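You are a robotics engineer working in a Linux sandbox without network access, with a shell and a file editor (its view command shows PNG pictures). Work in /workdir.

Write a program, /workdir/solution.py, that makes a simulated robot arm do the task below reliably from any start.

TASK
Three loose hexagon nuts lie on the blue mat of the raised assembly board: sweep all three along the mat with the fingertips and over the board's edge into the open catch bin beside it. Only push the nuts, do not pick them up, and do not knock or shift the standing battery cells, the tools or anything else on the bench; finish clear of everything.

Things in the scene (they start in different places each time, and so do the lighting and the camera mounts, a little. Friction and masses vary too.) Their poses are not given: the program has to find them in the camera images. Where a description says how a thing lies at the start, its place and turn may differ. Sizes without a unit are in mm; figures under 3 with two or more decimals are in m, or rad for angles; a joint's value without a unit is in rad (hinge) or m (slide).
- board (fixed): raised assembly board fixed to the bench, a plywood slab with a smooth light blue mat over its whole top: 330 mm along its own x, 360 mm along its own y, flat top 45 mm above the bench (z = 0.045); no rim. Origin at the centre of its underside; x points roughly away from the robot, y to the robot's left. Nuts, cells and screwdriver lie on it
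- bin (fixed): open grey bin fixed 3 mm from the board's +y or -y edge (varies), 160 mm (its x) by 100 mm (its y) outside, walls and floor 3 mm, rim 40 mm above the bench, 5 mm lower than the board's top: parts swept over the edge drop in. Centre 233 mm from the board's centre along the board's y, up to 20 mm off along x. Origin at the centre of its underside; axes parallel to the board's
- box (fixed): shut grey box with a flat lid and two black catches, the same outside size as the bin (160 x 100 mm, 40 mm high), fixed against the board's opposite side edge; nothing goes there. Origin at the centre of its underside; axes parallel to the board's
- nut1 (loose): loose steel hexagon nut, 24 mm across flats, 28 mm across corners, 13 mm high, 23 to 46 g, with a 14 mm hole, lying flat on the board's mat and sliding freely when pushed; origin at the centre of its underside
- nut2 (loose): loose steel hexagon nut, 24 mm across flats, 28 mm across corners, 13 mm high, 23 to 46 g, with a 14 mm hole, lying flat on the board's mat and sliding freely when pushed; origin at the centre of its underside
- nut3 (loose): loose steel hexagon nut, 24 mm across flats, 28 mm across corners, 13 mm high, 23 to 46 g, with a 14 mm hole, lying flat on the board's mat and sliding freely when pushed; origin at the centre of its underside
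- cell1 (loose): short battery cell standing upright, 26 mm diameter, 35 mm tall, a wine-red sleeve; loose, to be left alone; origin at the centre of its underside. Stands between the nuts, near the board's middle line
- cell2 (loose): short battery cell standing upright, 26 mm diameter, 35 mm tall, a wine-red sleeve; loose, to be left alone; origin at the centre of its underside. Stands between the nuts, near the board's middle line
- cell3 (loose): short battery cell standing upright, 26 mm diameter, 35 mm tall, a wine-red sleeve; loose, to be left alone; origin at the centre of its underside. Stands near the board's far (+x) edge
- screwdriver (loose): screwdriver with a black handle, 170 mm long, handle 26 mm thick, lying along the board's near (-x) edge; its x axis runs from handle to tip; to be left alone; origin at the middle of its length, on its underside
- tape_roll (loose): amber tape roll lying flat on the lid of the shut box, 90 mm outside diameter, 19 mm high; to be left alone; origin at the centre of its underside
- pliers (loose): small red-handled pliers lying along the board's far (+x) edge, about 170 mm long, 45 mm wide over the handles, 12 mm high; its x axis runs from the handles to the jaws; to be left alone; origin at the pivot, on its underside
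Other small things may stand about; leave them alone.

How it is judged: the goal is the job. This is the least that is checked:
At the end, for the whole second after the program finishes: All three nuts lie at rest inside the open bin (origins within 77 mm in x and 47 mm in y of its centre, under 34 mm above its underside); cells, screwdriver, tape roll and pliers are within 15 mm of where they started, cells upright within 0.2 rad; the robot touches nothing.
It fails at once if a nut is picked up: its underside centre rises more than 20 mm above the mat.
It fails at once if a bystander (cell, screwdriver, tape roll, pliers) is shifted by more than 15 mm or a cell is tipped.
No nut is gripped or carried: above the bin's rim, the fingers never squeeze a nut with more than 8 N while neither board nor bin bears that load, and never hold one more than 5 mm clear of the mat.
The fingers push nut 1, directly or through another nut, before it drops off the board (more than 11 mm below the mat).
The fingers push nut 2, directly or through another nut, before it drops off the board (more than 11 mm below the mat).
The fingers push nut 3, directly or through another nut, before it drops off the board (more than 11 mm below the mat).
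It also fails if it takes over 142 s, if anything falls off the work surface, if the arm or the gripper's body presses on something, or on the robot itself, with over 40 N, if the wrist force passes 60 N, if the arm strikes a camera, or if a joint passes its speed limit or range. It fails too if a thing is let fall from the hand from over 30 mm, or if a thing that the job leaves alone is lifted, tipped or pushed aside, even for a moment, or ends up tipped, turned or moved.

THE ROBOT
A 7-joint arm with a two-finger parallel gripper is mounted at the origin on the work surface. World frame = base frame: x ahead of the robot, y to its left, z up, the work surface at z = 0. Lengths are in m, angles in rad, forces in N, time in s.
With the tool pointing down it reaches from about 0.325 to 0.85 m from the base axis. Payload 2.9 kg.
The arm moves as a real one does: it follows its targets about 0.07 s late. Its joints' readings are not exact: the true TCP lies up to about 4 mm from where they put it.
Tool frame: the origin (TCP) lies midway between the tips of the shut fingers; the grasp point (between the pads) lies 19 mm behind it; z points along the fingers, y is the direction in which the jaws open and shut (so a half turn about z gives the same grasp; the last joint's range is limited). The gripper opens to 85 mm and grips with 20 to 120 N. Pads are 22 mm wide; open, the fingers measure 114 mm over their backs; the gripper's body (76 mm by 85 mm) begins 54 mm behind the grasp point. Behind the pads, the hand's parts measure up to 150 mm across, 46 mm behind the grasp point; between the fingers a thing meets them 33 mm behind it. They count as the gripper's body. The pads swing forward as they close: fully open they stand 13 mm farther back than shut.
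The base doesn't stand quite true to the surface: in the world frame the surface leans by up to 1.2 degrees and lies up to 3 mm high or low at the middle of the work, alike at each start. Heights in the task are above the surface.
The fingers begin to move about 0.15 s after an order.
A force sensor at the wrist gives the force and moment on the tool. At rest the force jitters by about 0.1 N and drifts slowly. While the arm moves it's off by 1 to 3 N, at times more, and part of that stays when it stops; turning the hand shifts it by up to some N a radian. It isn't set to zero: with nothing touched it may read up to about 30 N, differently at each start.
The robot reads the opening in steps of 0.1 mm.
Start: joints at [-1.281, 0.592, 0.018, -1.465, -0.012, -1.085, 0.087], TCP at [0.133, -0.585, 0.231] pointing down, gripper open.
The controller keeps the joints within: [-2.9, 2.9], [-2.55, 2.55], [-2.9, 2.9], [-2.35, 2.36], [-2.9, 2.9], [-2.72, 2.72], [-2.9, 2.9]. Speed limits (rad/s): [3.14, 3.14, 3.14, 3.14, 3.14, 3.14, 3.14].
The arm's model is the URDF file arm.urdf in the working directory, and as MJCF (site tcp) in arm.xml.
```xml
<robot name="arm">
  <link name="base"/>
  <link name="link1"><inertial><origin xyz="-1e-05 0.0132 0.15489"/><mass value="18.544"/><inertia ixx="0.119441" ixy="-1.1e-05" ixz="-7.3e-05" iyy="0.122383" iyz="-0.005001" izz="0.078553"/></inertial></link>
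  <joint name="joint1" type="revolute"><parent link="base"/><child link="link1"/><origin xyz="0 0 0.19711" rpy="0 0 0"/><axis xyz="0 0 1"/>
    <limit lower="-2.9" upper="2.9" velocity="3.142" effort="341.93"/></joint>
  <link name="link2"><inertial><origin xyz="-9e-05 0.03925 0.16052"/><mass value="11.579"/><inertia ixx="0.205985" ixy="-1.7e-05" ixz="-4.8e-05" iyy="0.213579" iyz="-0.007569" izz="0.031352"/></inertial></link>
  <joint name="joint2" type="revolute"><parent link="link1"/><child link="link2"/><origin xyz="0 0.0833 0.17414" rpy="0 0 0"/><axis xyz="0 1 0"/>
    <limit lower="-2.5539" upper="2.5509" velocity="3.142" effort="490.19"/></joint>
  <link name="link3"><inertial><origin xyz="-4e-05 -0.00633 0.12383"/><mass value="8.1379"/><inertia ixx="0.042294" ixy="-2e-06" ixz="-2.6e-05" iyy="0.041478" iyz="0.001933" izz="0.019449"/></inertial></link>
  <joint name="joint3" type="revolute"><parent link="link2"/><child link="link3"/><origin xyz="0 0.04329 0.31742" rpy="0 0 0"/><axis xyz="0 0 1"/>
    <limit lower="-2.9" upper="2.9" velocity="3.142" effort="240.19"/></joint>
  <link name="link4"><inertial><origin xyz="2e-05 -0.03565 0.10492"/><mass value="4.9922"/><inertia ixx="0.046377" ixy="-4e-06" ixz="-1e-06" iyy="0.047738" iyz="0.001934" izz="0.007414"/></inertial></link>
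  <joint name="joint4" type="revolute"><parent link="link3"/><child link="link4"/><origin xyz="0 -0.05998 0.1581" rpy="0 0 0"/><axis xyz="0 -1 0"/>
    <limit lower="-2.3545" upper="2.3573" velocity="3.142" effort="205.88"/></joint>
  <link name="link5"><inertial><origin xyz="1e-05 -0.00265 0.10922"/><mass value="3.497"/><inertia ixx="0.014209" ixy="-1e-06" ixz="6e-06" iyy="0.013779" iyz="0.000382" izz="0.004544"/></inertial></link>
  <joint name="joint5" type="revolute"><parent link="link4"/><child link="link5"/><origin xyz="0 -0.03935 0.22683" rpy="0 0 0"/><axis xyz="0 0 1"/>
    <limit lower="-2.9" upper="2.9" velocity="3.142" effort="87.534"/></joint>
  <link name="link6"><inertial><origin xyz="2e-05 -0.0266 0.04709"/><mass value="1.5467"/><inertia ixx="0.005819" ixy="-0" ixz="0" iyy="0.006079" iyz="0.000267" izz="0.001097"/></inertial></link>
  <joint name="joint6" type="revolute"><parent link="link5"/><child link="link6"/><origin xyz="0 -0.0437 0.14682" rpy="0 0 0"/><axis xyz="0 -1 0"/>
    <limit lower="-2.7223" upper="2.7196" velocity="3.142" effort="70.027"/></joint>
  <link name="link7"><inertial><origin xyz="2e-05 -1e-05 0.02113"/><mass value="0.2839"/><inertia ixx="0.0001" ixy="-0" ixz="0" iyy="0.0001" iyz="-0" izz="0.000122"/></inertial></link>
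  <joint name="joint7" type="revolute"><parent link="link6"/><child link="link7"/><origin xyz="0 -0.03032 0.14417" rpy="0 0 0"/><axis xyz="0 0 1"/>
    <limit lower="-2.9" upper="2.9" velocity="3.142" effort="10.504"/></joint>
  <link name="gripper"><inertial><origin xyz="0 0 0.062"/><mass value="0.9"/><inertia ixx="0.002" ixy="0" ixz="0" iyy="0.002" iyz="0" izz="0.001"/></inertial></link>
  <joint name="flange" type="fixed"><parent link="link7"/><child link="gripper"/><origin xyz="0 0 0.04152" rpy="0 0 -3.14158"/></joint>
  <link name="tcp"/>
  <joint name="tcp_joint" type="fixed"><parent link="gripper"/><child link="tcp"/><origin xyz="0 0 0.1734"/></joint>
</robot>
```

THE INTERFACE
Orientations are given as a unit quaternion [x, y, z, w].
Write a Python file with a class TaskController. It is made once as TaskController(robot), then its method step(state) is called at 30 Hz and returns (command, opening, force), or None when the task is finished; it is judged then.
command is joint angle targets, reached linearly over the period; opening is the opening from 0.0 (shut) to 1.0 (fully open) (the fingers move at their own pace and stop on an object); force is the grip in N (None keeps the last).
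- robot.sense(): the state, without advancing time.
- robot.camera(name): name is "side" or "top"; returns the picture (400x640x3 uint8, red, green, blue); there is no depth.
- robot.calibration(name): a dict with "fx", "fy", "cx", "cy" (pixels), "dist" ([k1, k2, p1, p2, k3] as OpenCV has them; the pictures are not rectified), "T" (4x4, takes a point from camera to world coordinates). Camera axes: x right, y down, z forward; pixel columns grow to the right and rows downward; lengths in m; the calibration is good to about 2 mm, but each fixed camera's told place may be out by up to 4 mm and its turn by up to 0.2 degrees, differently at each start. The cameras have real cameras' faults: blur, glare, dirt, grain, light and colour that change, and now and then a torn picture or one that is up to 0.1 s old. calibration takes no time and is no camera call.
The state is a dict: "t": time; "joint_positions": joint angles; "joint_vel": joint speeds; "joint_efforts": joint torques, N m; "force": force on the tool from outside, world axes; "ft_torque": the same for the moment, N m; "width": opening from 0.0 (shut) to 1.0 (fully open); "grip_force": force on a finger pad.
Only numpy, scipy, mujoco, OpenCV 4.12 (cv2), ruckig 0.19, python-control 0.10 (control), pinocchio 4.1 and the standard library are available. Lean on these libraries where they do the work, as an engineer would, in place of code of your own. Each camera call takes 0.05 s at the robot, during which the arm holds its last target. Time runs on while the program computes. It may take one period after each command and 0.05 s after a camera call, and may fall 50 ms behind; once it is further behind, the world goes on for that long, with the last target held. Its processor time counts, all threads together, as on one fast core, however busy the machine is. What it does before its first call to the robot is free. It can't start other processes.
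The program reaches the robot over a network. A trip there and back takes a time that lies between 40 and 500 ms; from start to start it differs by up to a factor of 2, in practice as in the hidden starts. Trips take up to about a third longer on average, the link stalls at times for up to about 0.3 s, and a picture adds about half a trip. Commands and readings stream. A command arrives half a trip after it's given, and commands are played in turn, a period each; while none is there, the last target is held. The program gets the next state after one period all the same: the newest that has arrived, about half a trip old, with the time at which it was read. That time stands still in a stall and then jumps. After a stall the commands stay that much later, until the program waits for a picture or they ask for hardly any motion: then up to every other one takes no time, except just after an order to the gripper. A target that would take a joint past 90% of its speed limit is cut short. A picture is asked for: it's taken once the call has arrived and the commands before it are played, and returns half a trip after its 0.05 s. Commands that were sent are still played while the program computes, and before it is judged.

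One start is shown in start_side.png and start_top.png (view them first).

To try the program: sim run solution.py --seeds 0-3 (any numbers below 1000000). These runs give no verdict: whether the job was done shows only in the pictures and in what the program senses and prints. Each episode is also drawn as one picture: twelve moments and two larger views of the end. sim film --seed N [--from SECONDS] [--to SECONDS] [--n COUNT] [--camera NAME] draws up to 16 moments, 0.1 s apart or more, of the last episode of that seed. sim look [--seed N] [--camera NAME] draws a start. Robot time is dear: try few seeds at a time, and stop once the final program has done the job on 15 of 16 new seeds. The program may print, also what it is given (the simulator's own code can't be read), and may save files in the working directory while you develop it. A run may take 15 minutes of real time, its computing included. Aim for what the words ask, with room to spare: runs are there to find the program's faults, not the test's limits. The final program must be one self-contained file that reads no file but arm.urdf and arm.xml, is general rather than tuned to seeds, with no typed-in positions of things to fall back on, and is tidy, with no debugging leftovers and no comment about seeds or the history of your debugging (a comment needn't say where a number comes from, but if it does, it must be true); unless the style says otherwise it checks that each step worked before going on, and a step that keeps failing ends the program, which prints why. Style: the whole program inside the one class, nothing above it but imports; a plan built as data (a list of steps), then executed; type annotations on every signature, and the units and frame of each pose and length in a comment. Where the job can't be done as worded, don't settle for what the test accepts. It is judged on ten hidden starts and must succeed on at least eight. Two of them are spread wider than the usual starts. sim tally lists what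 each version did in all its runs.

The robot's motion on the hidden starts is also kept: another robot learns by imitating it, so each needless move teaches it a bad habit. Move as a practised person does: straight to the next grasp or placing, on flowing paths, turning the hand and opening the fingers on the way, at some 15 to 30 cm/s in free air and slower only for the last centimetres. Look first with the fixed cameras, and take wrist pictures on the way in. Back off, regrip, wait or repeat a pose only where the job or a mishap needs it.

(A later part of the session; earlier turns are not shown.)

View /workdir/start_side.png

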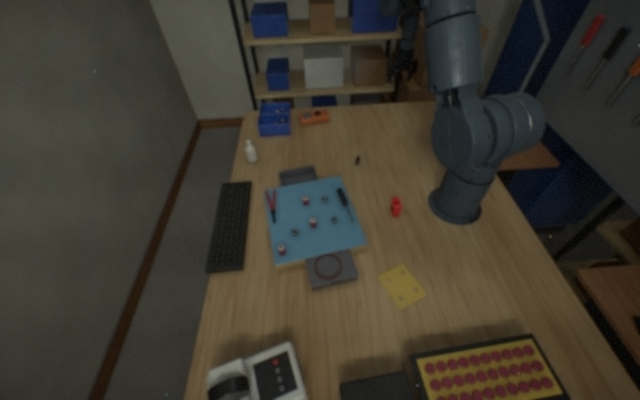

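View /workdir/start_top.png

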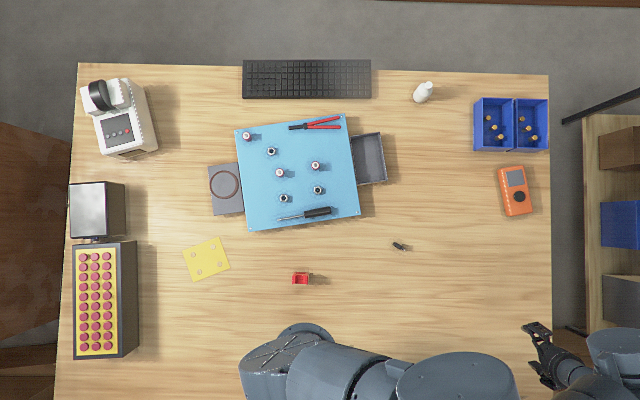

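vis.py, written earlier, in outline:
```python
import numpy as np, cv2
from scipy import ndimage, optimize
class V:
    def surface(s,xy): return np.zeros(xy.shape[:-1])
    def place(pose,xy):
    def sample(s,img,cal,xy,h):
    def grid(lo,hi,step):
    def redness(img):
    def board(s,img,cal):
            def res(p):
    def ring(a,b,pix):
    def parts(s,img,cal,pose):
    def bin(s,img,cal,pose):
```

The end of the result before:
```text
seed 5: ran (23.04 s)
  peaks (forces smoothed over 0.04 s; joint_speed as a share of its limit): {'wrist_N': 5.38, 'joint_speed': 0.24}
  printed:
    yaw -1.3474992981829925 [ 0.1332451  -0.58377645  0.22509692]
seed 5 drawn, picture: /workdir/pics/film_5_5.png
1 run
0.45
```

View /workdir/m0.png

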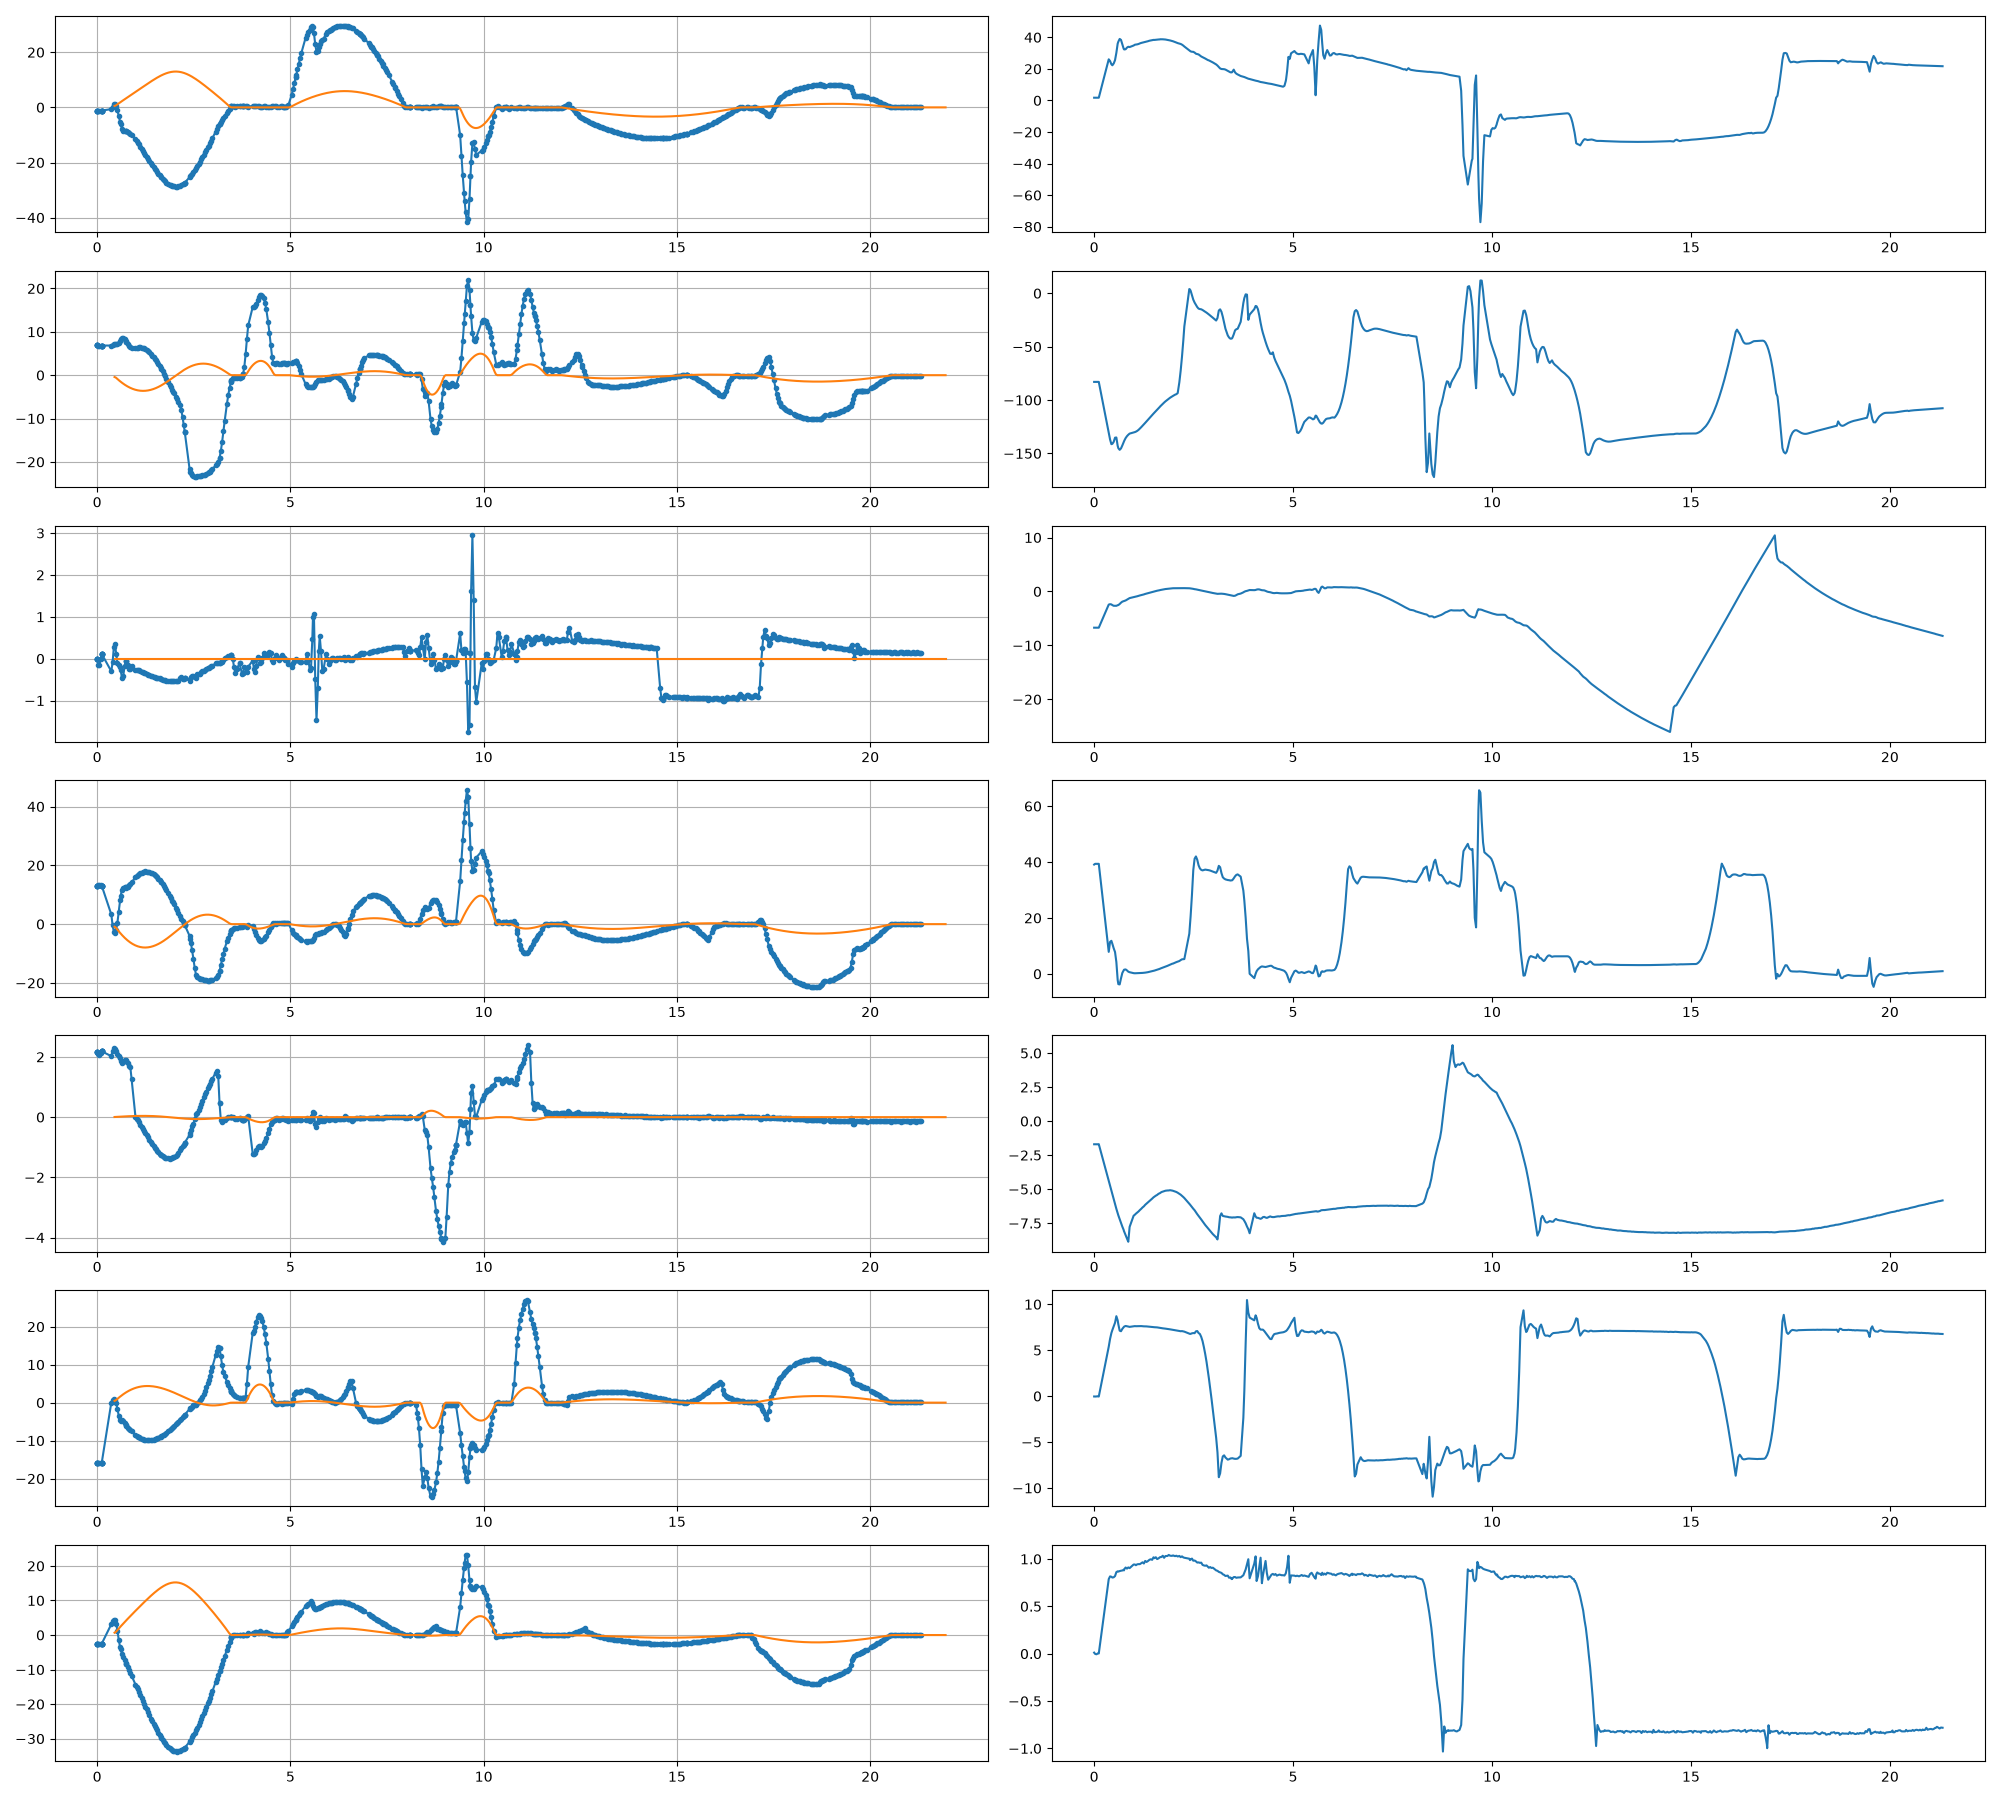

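```bash
cd /workdir; cat > ai.py <<'E'
import pickle,glob,numpy as np,matplotlib.pyplot as p
L=np.array(pickle.load(open(sorted(glob.glob('data/i*'))[-1],'rb'))['log'])
t=L[:,0];qc=L[:,12:19];q=L[:,19:26];tc=np.arange(len(L))/30
tf=np.arange(0,tc[-1],.002); Q=np.array([np.interp(tf,tc,qc[:,j]) for j in range(7)]).T;P=np.array([np.interp(tf,tc,L[:,5+j]) for j in range(3)]).T
w=np.array([1,1,0,1,0,1,3]);idx=[]
for i in range(len(L)):
    c=np.linalg.norm((Q-q[i])*w,axis=1)+1e-3*abs(tf-t[i]+.4)+9*(abs(tf-t[i]+.4)>.5);idx.append(c.argmin())
f,a=p.subplots(5,1,figsize=(20,16))
a[0].plot(t,t-tf[idx]);a[1].plot(t,1e3*(L[:,2:5]-P[idx]));a[1].set_ylim(-8,8)
for ax,j in zip(a[2:],(1,3,5)): ax.plot(t,1e3*(q-Q[idx])[:,j]);ax.plot(t,np.gradient(Q[:,j],tf)[idx]*50)
for x in a:x.grid()
p.tight_layout();p.savefig('m0.png')
E
python ai.py
```

View /workdir/m0.png

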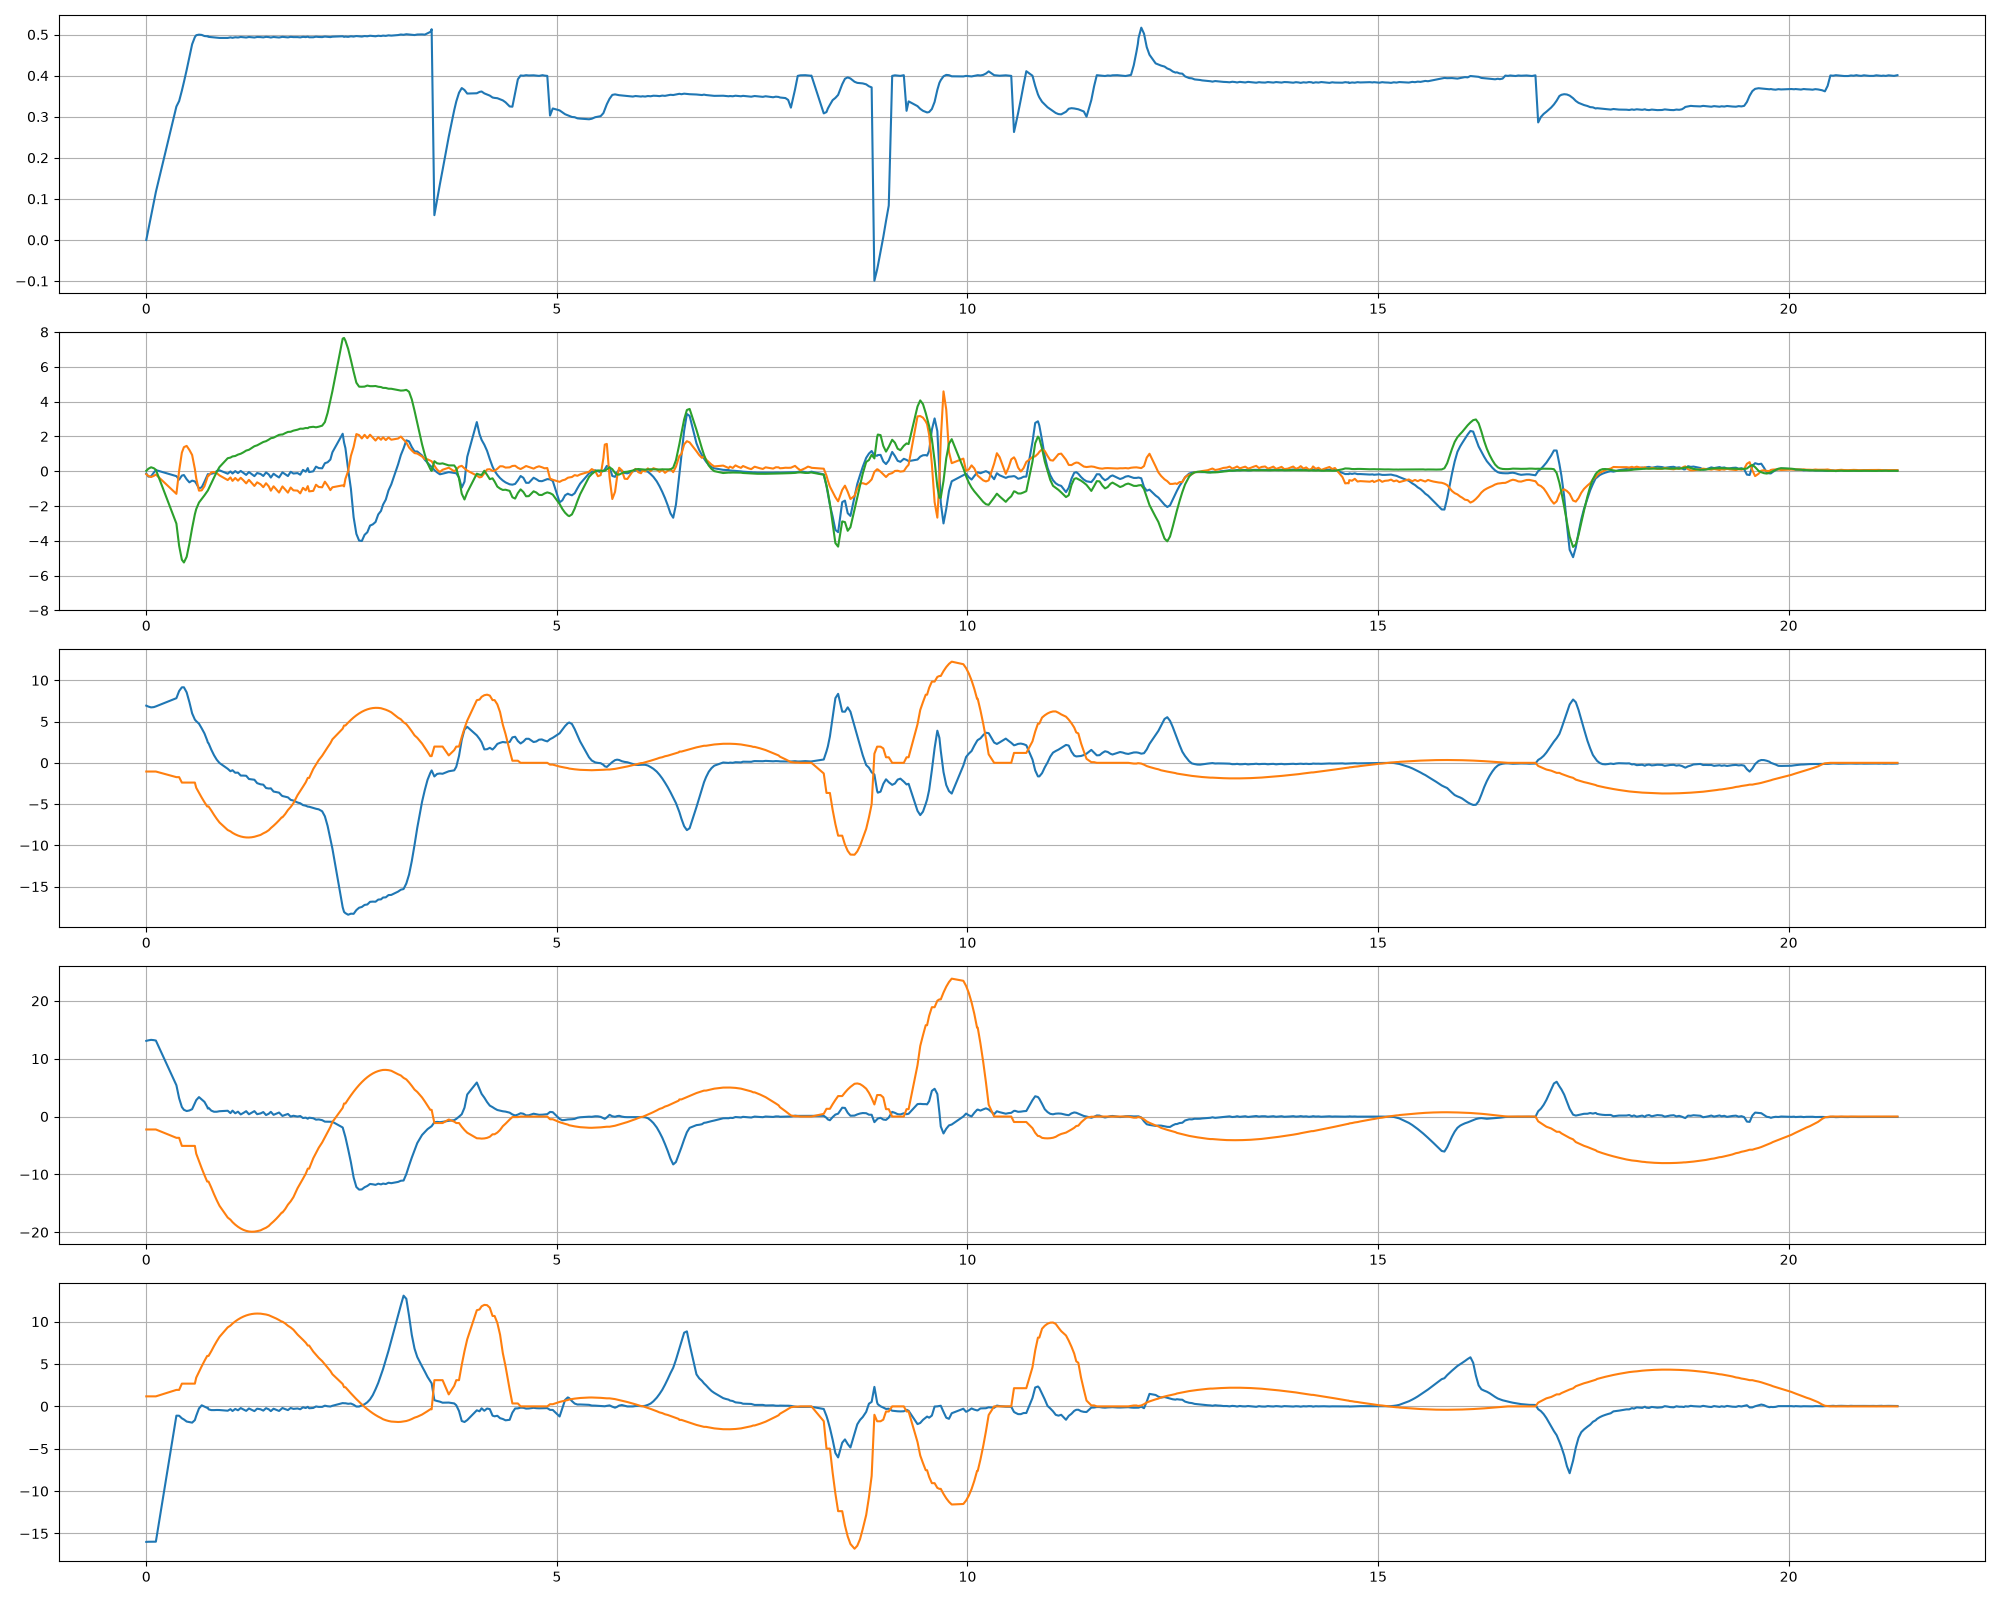

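```bash
cd /workdir; cat >> ai.py <<'E'
E=Q[idx]-q; tau=L[:,33:40]; V=np.gradient(Q,tf,axis=0)[idx]
f,a=p.subplots(4,1,figsize=(20,14))
for ax,j in zip(a,(1,3,5)):
    I=np.r_[0,np.cumsum(.5*(E[1:,j]+E[:-1,j])*np.diff(t))]
    for lo,hi in((5.9,7.5),(14.8,16.7),(16.8,18.2)):
        m=(t>lo)&(t<hi); A=np.c_[np.ones(m.sum()),E[m,j],I[m],V[m,j]-L[m,26+j],t[m]]
        c=np.linalg.lstsq(A,tau[m,j])[0]; print(j,c[1:].round(1),np.std(A@c-tau[m,j]).round(2))
    kp={1:8000,3:3000,5:700}[j]
    ax.plot(t,tau[:,j]-kp*E[:,j],'.-');ax.plot(t,kp*E[:,j]);ax.grid();ax.set_xlim(0,12)
a[3].plot(t,abs(V));a[3].grid();a[3].set_xlim(0,12);a[3].legend(range(1,8))
p.tight_layout();p.savefig('m0.png')
E
python ai.py
```

View /workdir/m0.png

```text
1 [ 7.01310e+03  2.87183e+04  5.08300e+02 -7.00000e-01] 1.15
1 [6.9422e+03 2.6673e+04 4.5270e+02 3.3000e+00] 0.9
1 [ 8.06230e+03  3.28563e+04  5.64100e+02 -1.60000e+00] 1.76
3 [ 2.87430e+03  1.31822e+04  1.26400e+02 -1.70000e+00] 0.47
3 [2.87330e+03 1.20437e+04 1.24700e+02 3.00000e-01] 0.26
3 [2.99220e+03 2.33164e+04 1.31500e+02 5.00000e+00] 1.12
5 [1.0241e+03 4.1716e+03 2.4500e+01 3.0000e-01] 0.06
5 [ 1.0084e+03  4.0366e+03  2.2200e+01 -1.0000e-01] 0.03
5 [1.2618e+03 4.8473e+03 2.7700e+01 1.0000e-01] 0.18
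```

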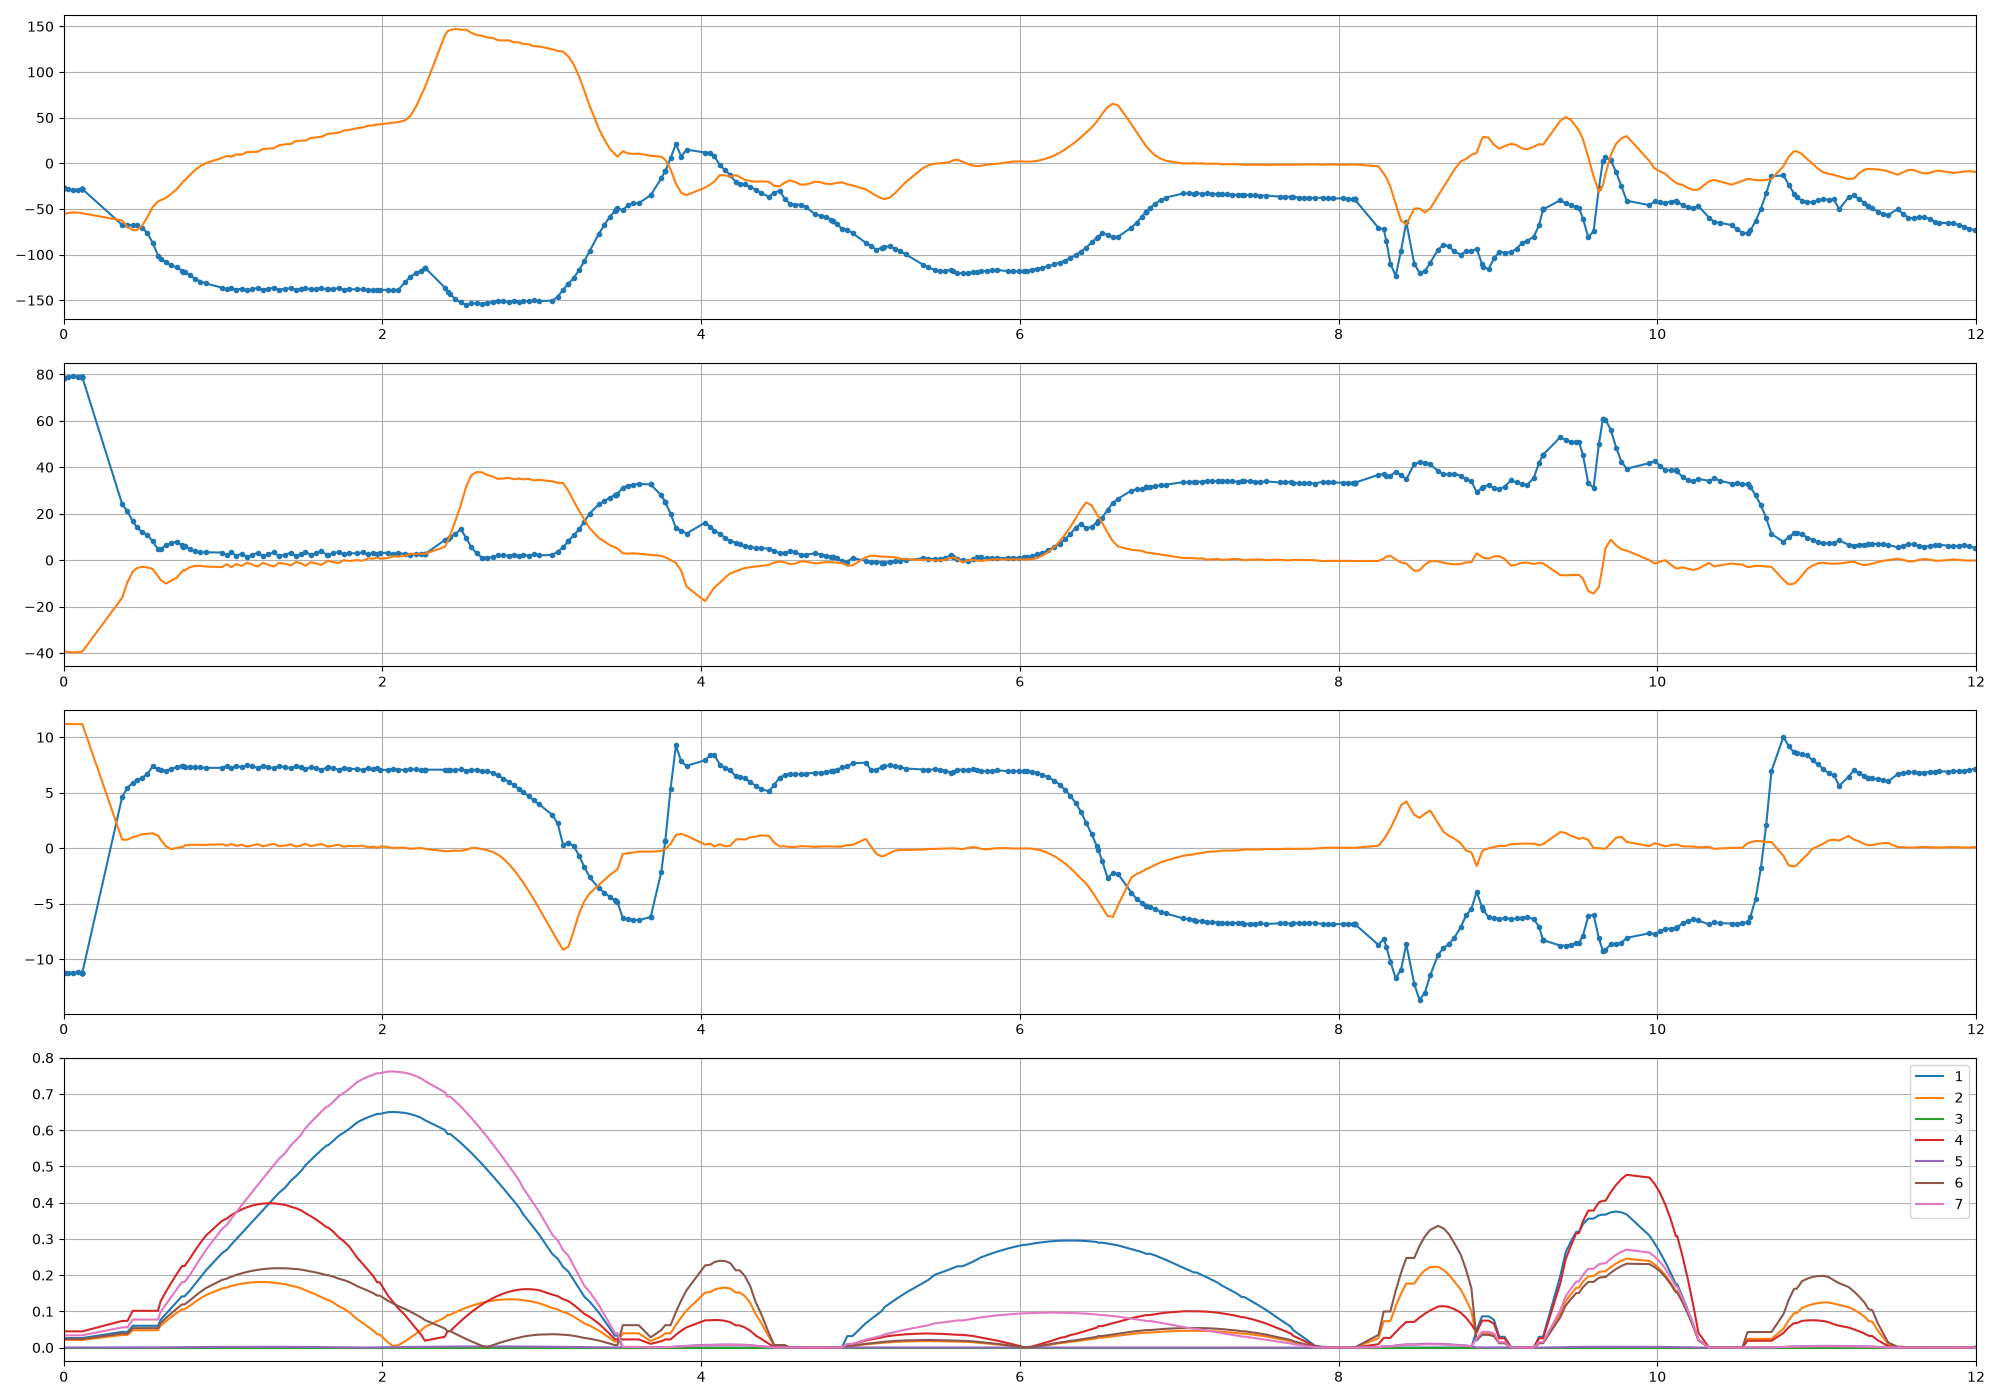

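```bash
cd /workdir; cat > he.py <<'E'
import pickle,glob,numpy as np,cv2,mujoco
from vis import V
m=mujoco.MjModel.from_xml_path('arm.xml');d=mujoco.MjData(m)
class W(V):
    def surface(s,xy): return 0.0002-0.0133*(xy[...,0]-.55)-0.009*xy[...,1]
rows=[]
for fn in sorted(glob.glob('data/[gp]*')):
    D=pickle.load(open(fn,'rb'))
    im=D.get('im') or {n:D[n][0] for n in D['cal']}
    for n in im: print(n,*[x.round(4) for x in W().board(im[n],D['cal'][n])])
    if 'pics' not in D: continue
    for ci,n in((1,'side'),(2,'top')):
      row=[]
      for pc in D['pics']:
        d.qpos[:]=pc[0];mujoco.mj_kinematics(m,d);p=d.site_xpos[0];R=d.site_xmat[0].reshape(3,3)
        c=D['cal'][n];Ti=np.linalg.inv(c['T']);K=np.array([[c['fx'],0,c['cx']],[0,c['fy'],c['cy']],[0,0,1]])
        pr=lambda X:cv2.projectPoints(np.array(X,float),cv2.Rodrigues(Ti[:3,:3])[0],Ti[:3,3],K,c['dist'])[0][:,0]
        o=pr([p])[0].astype(int)-[25,32]
        t=cv2.resize(pc[ci][o[1]:o[1]+45,o[0]:o[0]+50],None,fx=9,fy=9,interpolation=cv2.INTER_CUBIC)[...,::-1].copy()
        for sg in(1,-1):
          for z in (0,-.037):
            pts=(pr([p+R@[a,sg*b,z] for a,b in((.011,.0094),(.011,.0174),(-.011,.0174),(-.011,.0094))])-o+.5)*9
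            cv2.polylines(t,[pts.astype(int)],True,(0,255,255),1)
        row.append(t)
      rows.append(np.hstack(row))
cv2.imwrite('m0.png',np.vstack(rows))
E
python he.py
```

View /workdir/m0.png

```text
top [ 0.5544  0.0316 -0.1948] [0.9973 0.9974] [1.    1.    1.    0.975]
side [ 0.5496  0.0351 -0.1895] [0.9966 0.9944] [0.7   1.    1.    0.925]
top [ 0.6072 -0.0421 -0.0865] [0.9949 0.995 ] [1.    1.    1.    0.925]
side [ 0.6098 -0.0455 -0.0835] [0.9971 1.0016] [0.7   1.    1.    0.675]
top [0.486  0.0402 0.0329] [0.9973 0.999 ] [0.875 1.    1.    1.   ]
side [0.4852 0.0439 0.0327] [1.001  1.0014] [0.6   0.975 1.    0.875]
top [ 0.5839  0.0782 -0.1711] [0.994  0.9941] [0.975 1.    1.    0.975]
side [ 0.5875  0.0839 -0.1627] [0.9934 0.9928] [0.7  1.   1.   0.95]
```

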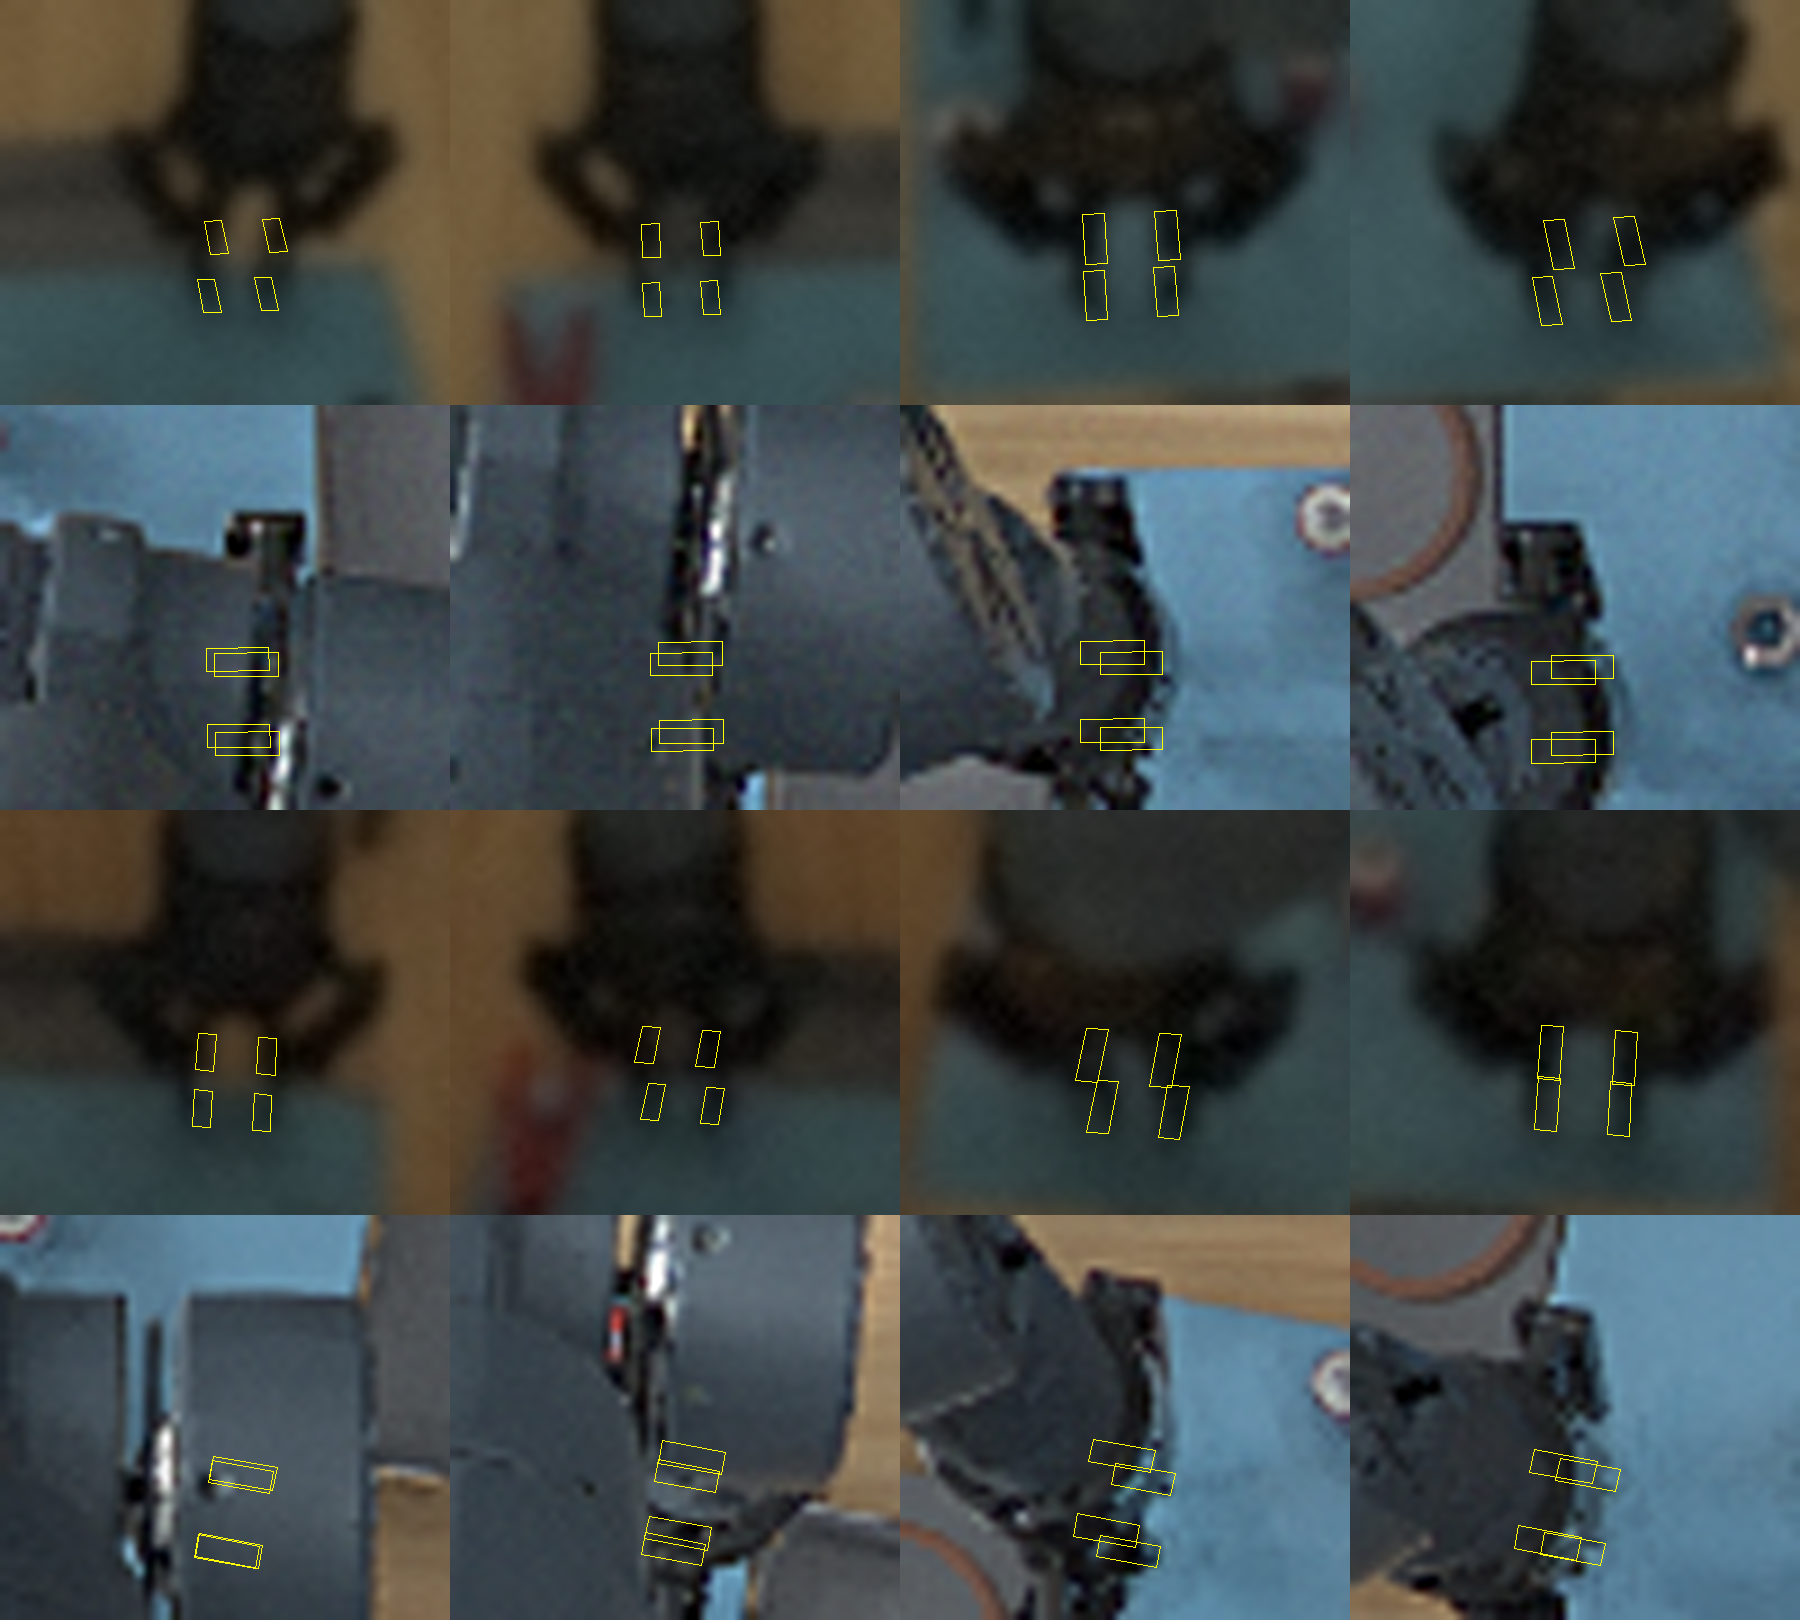

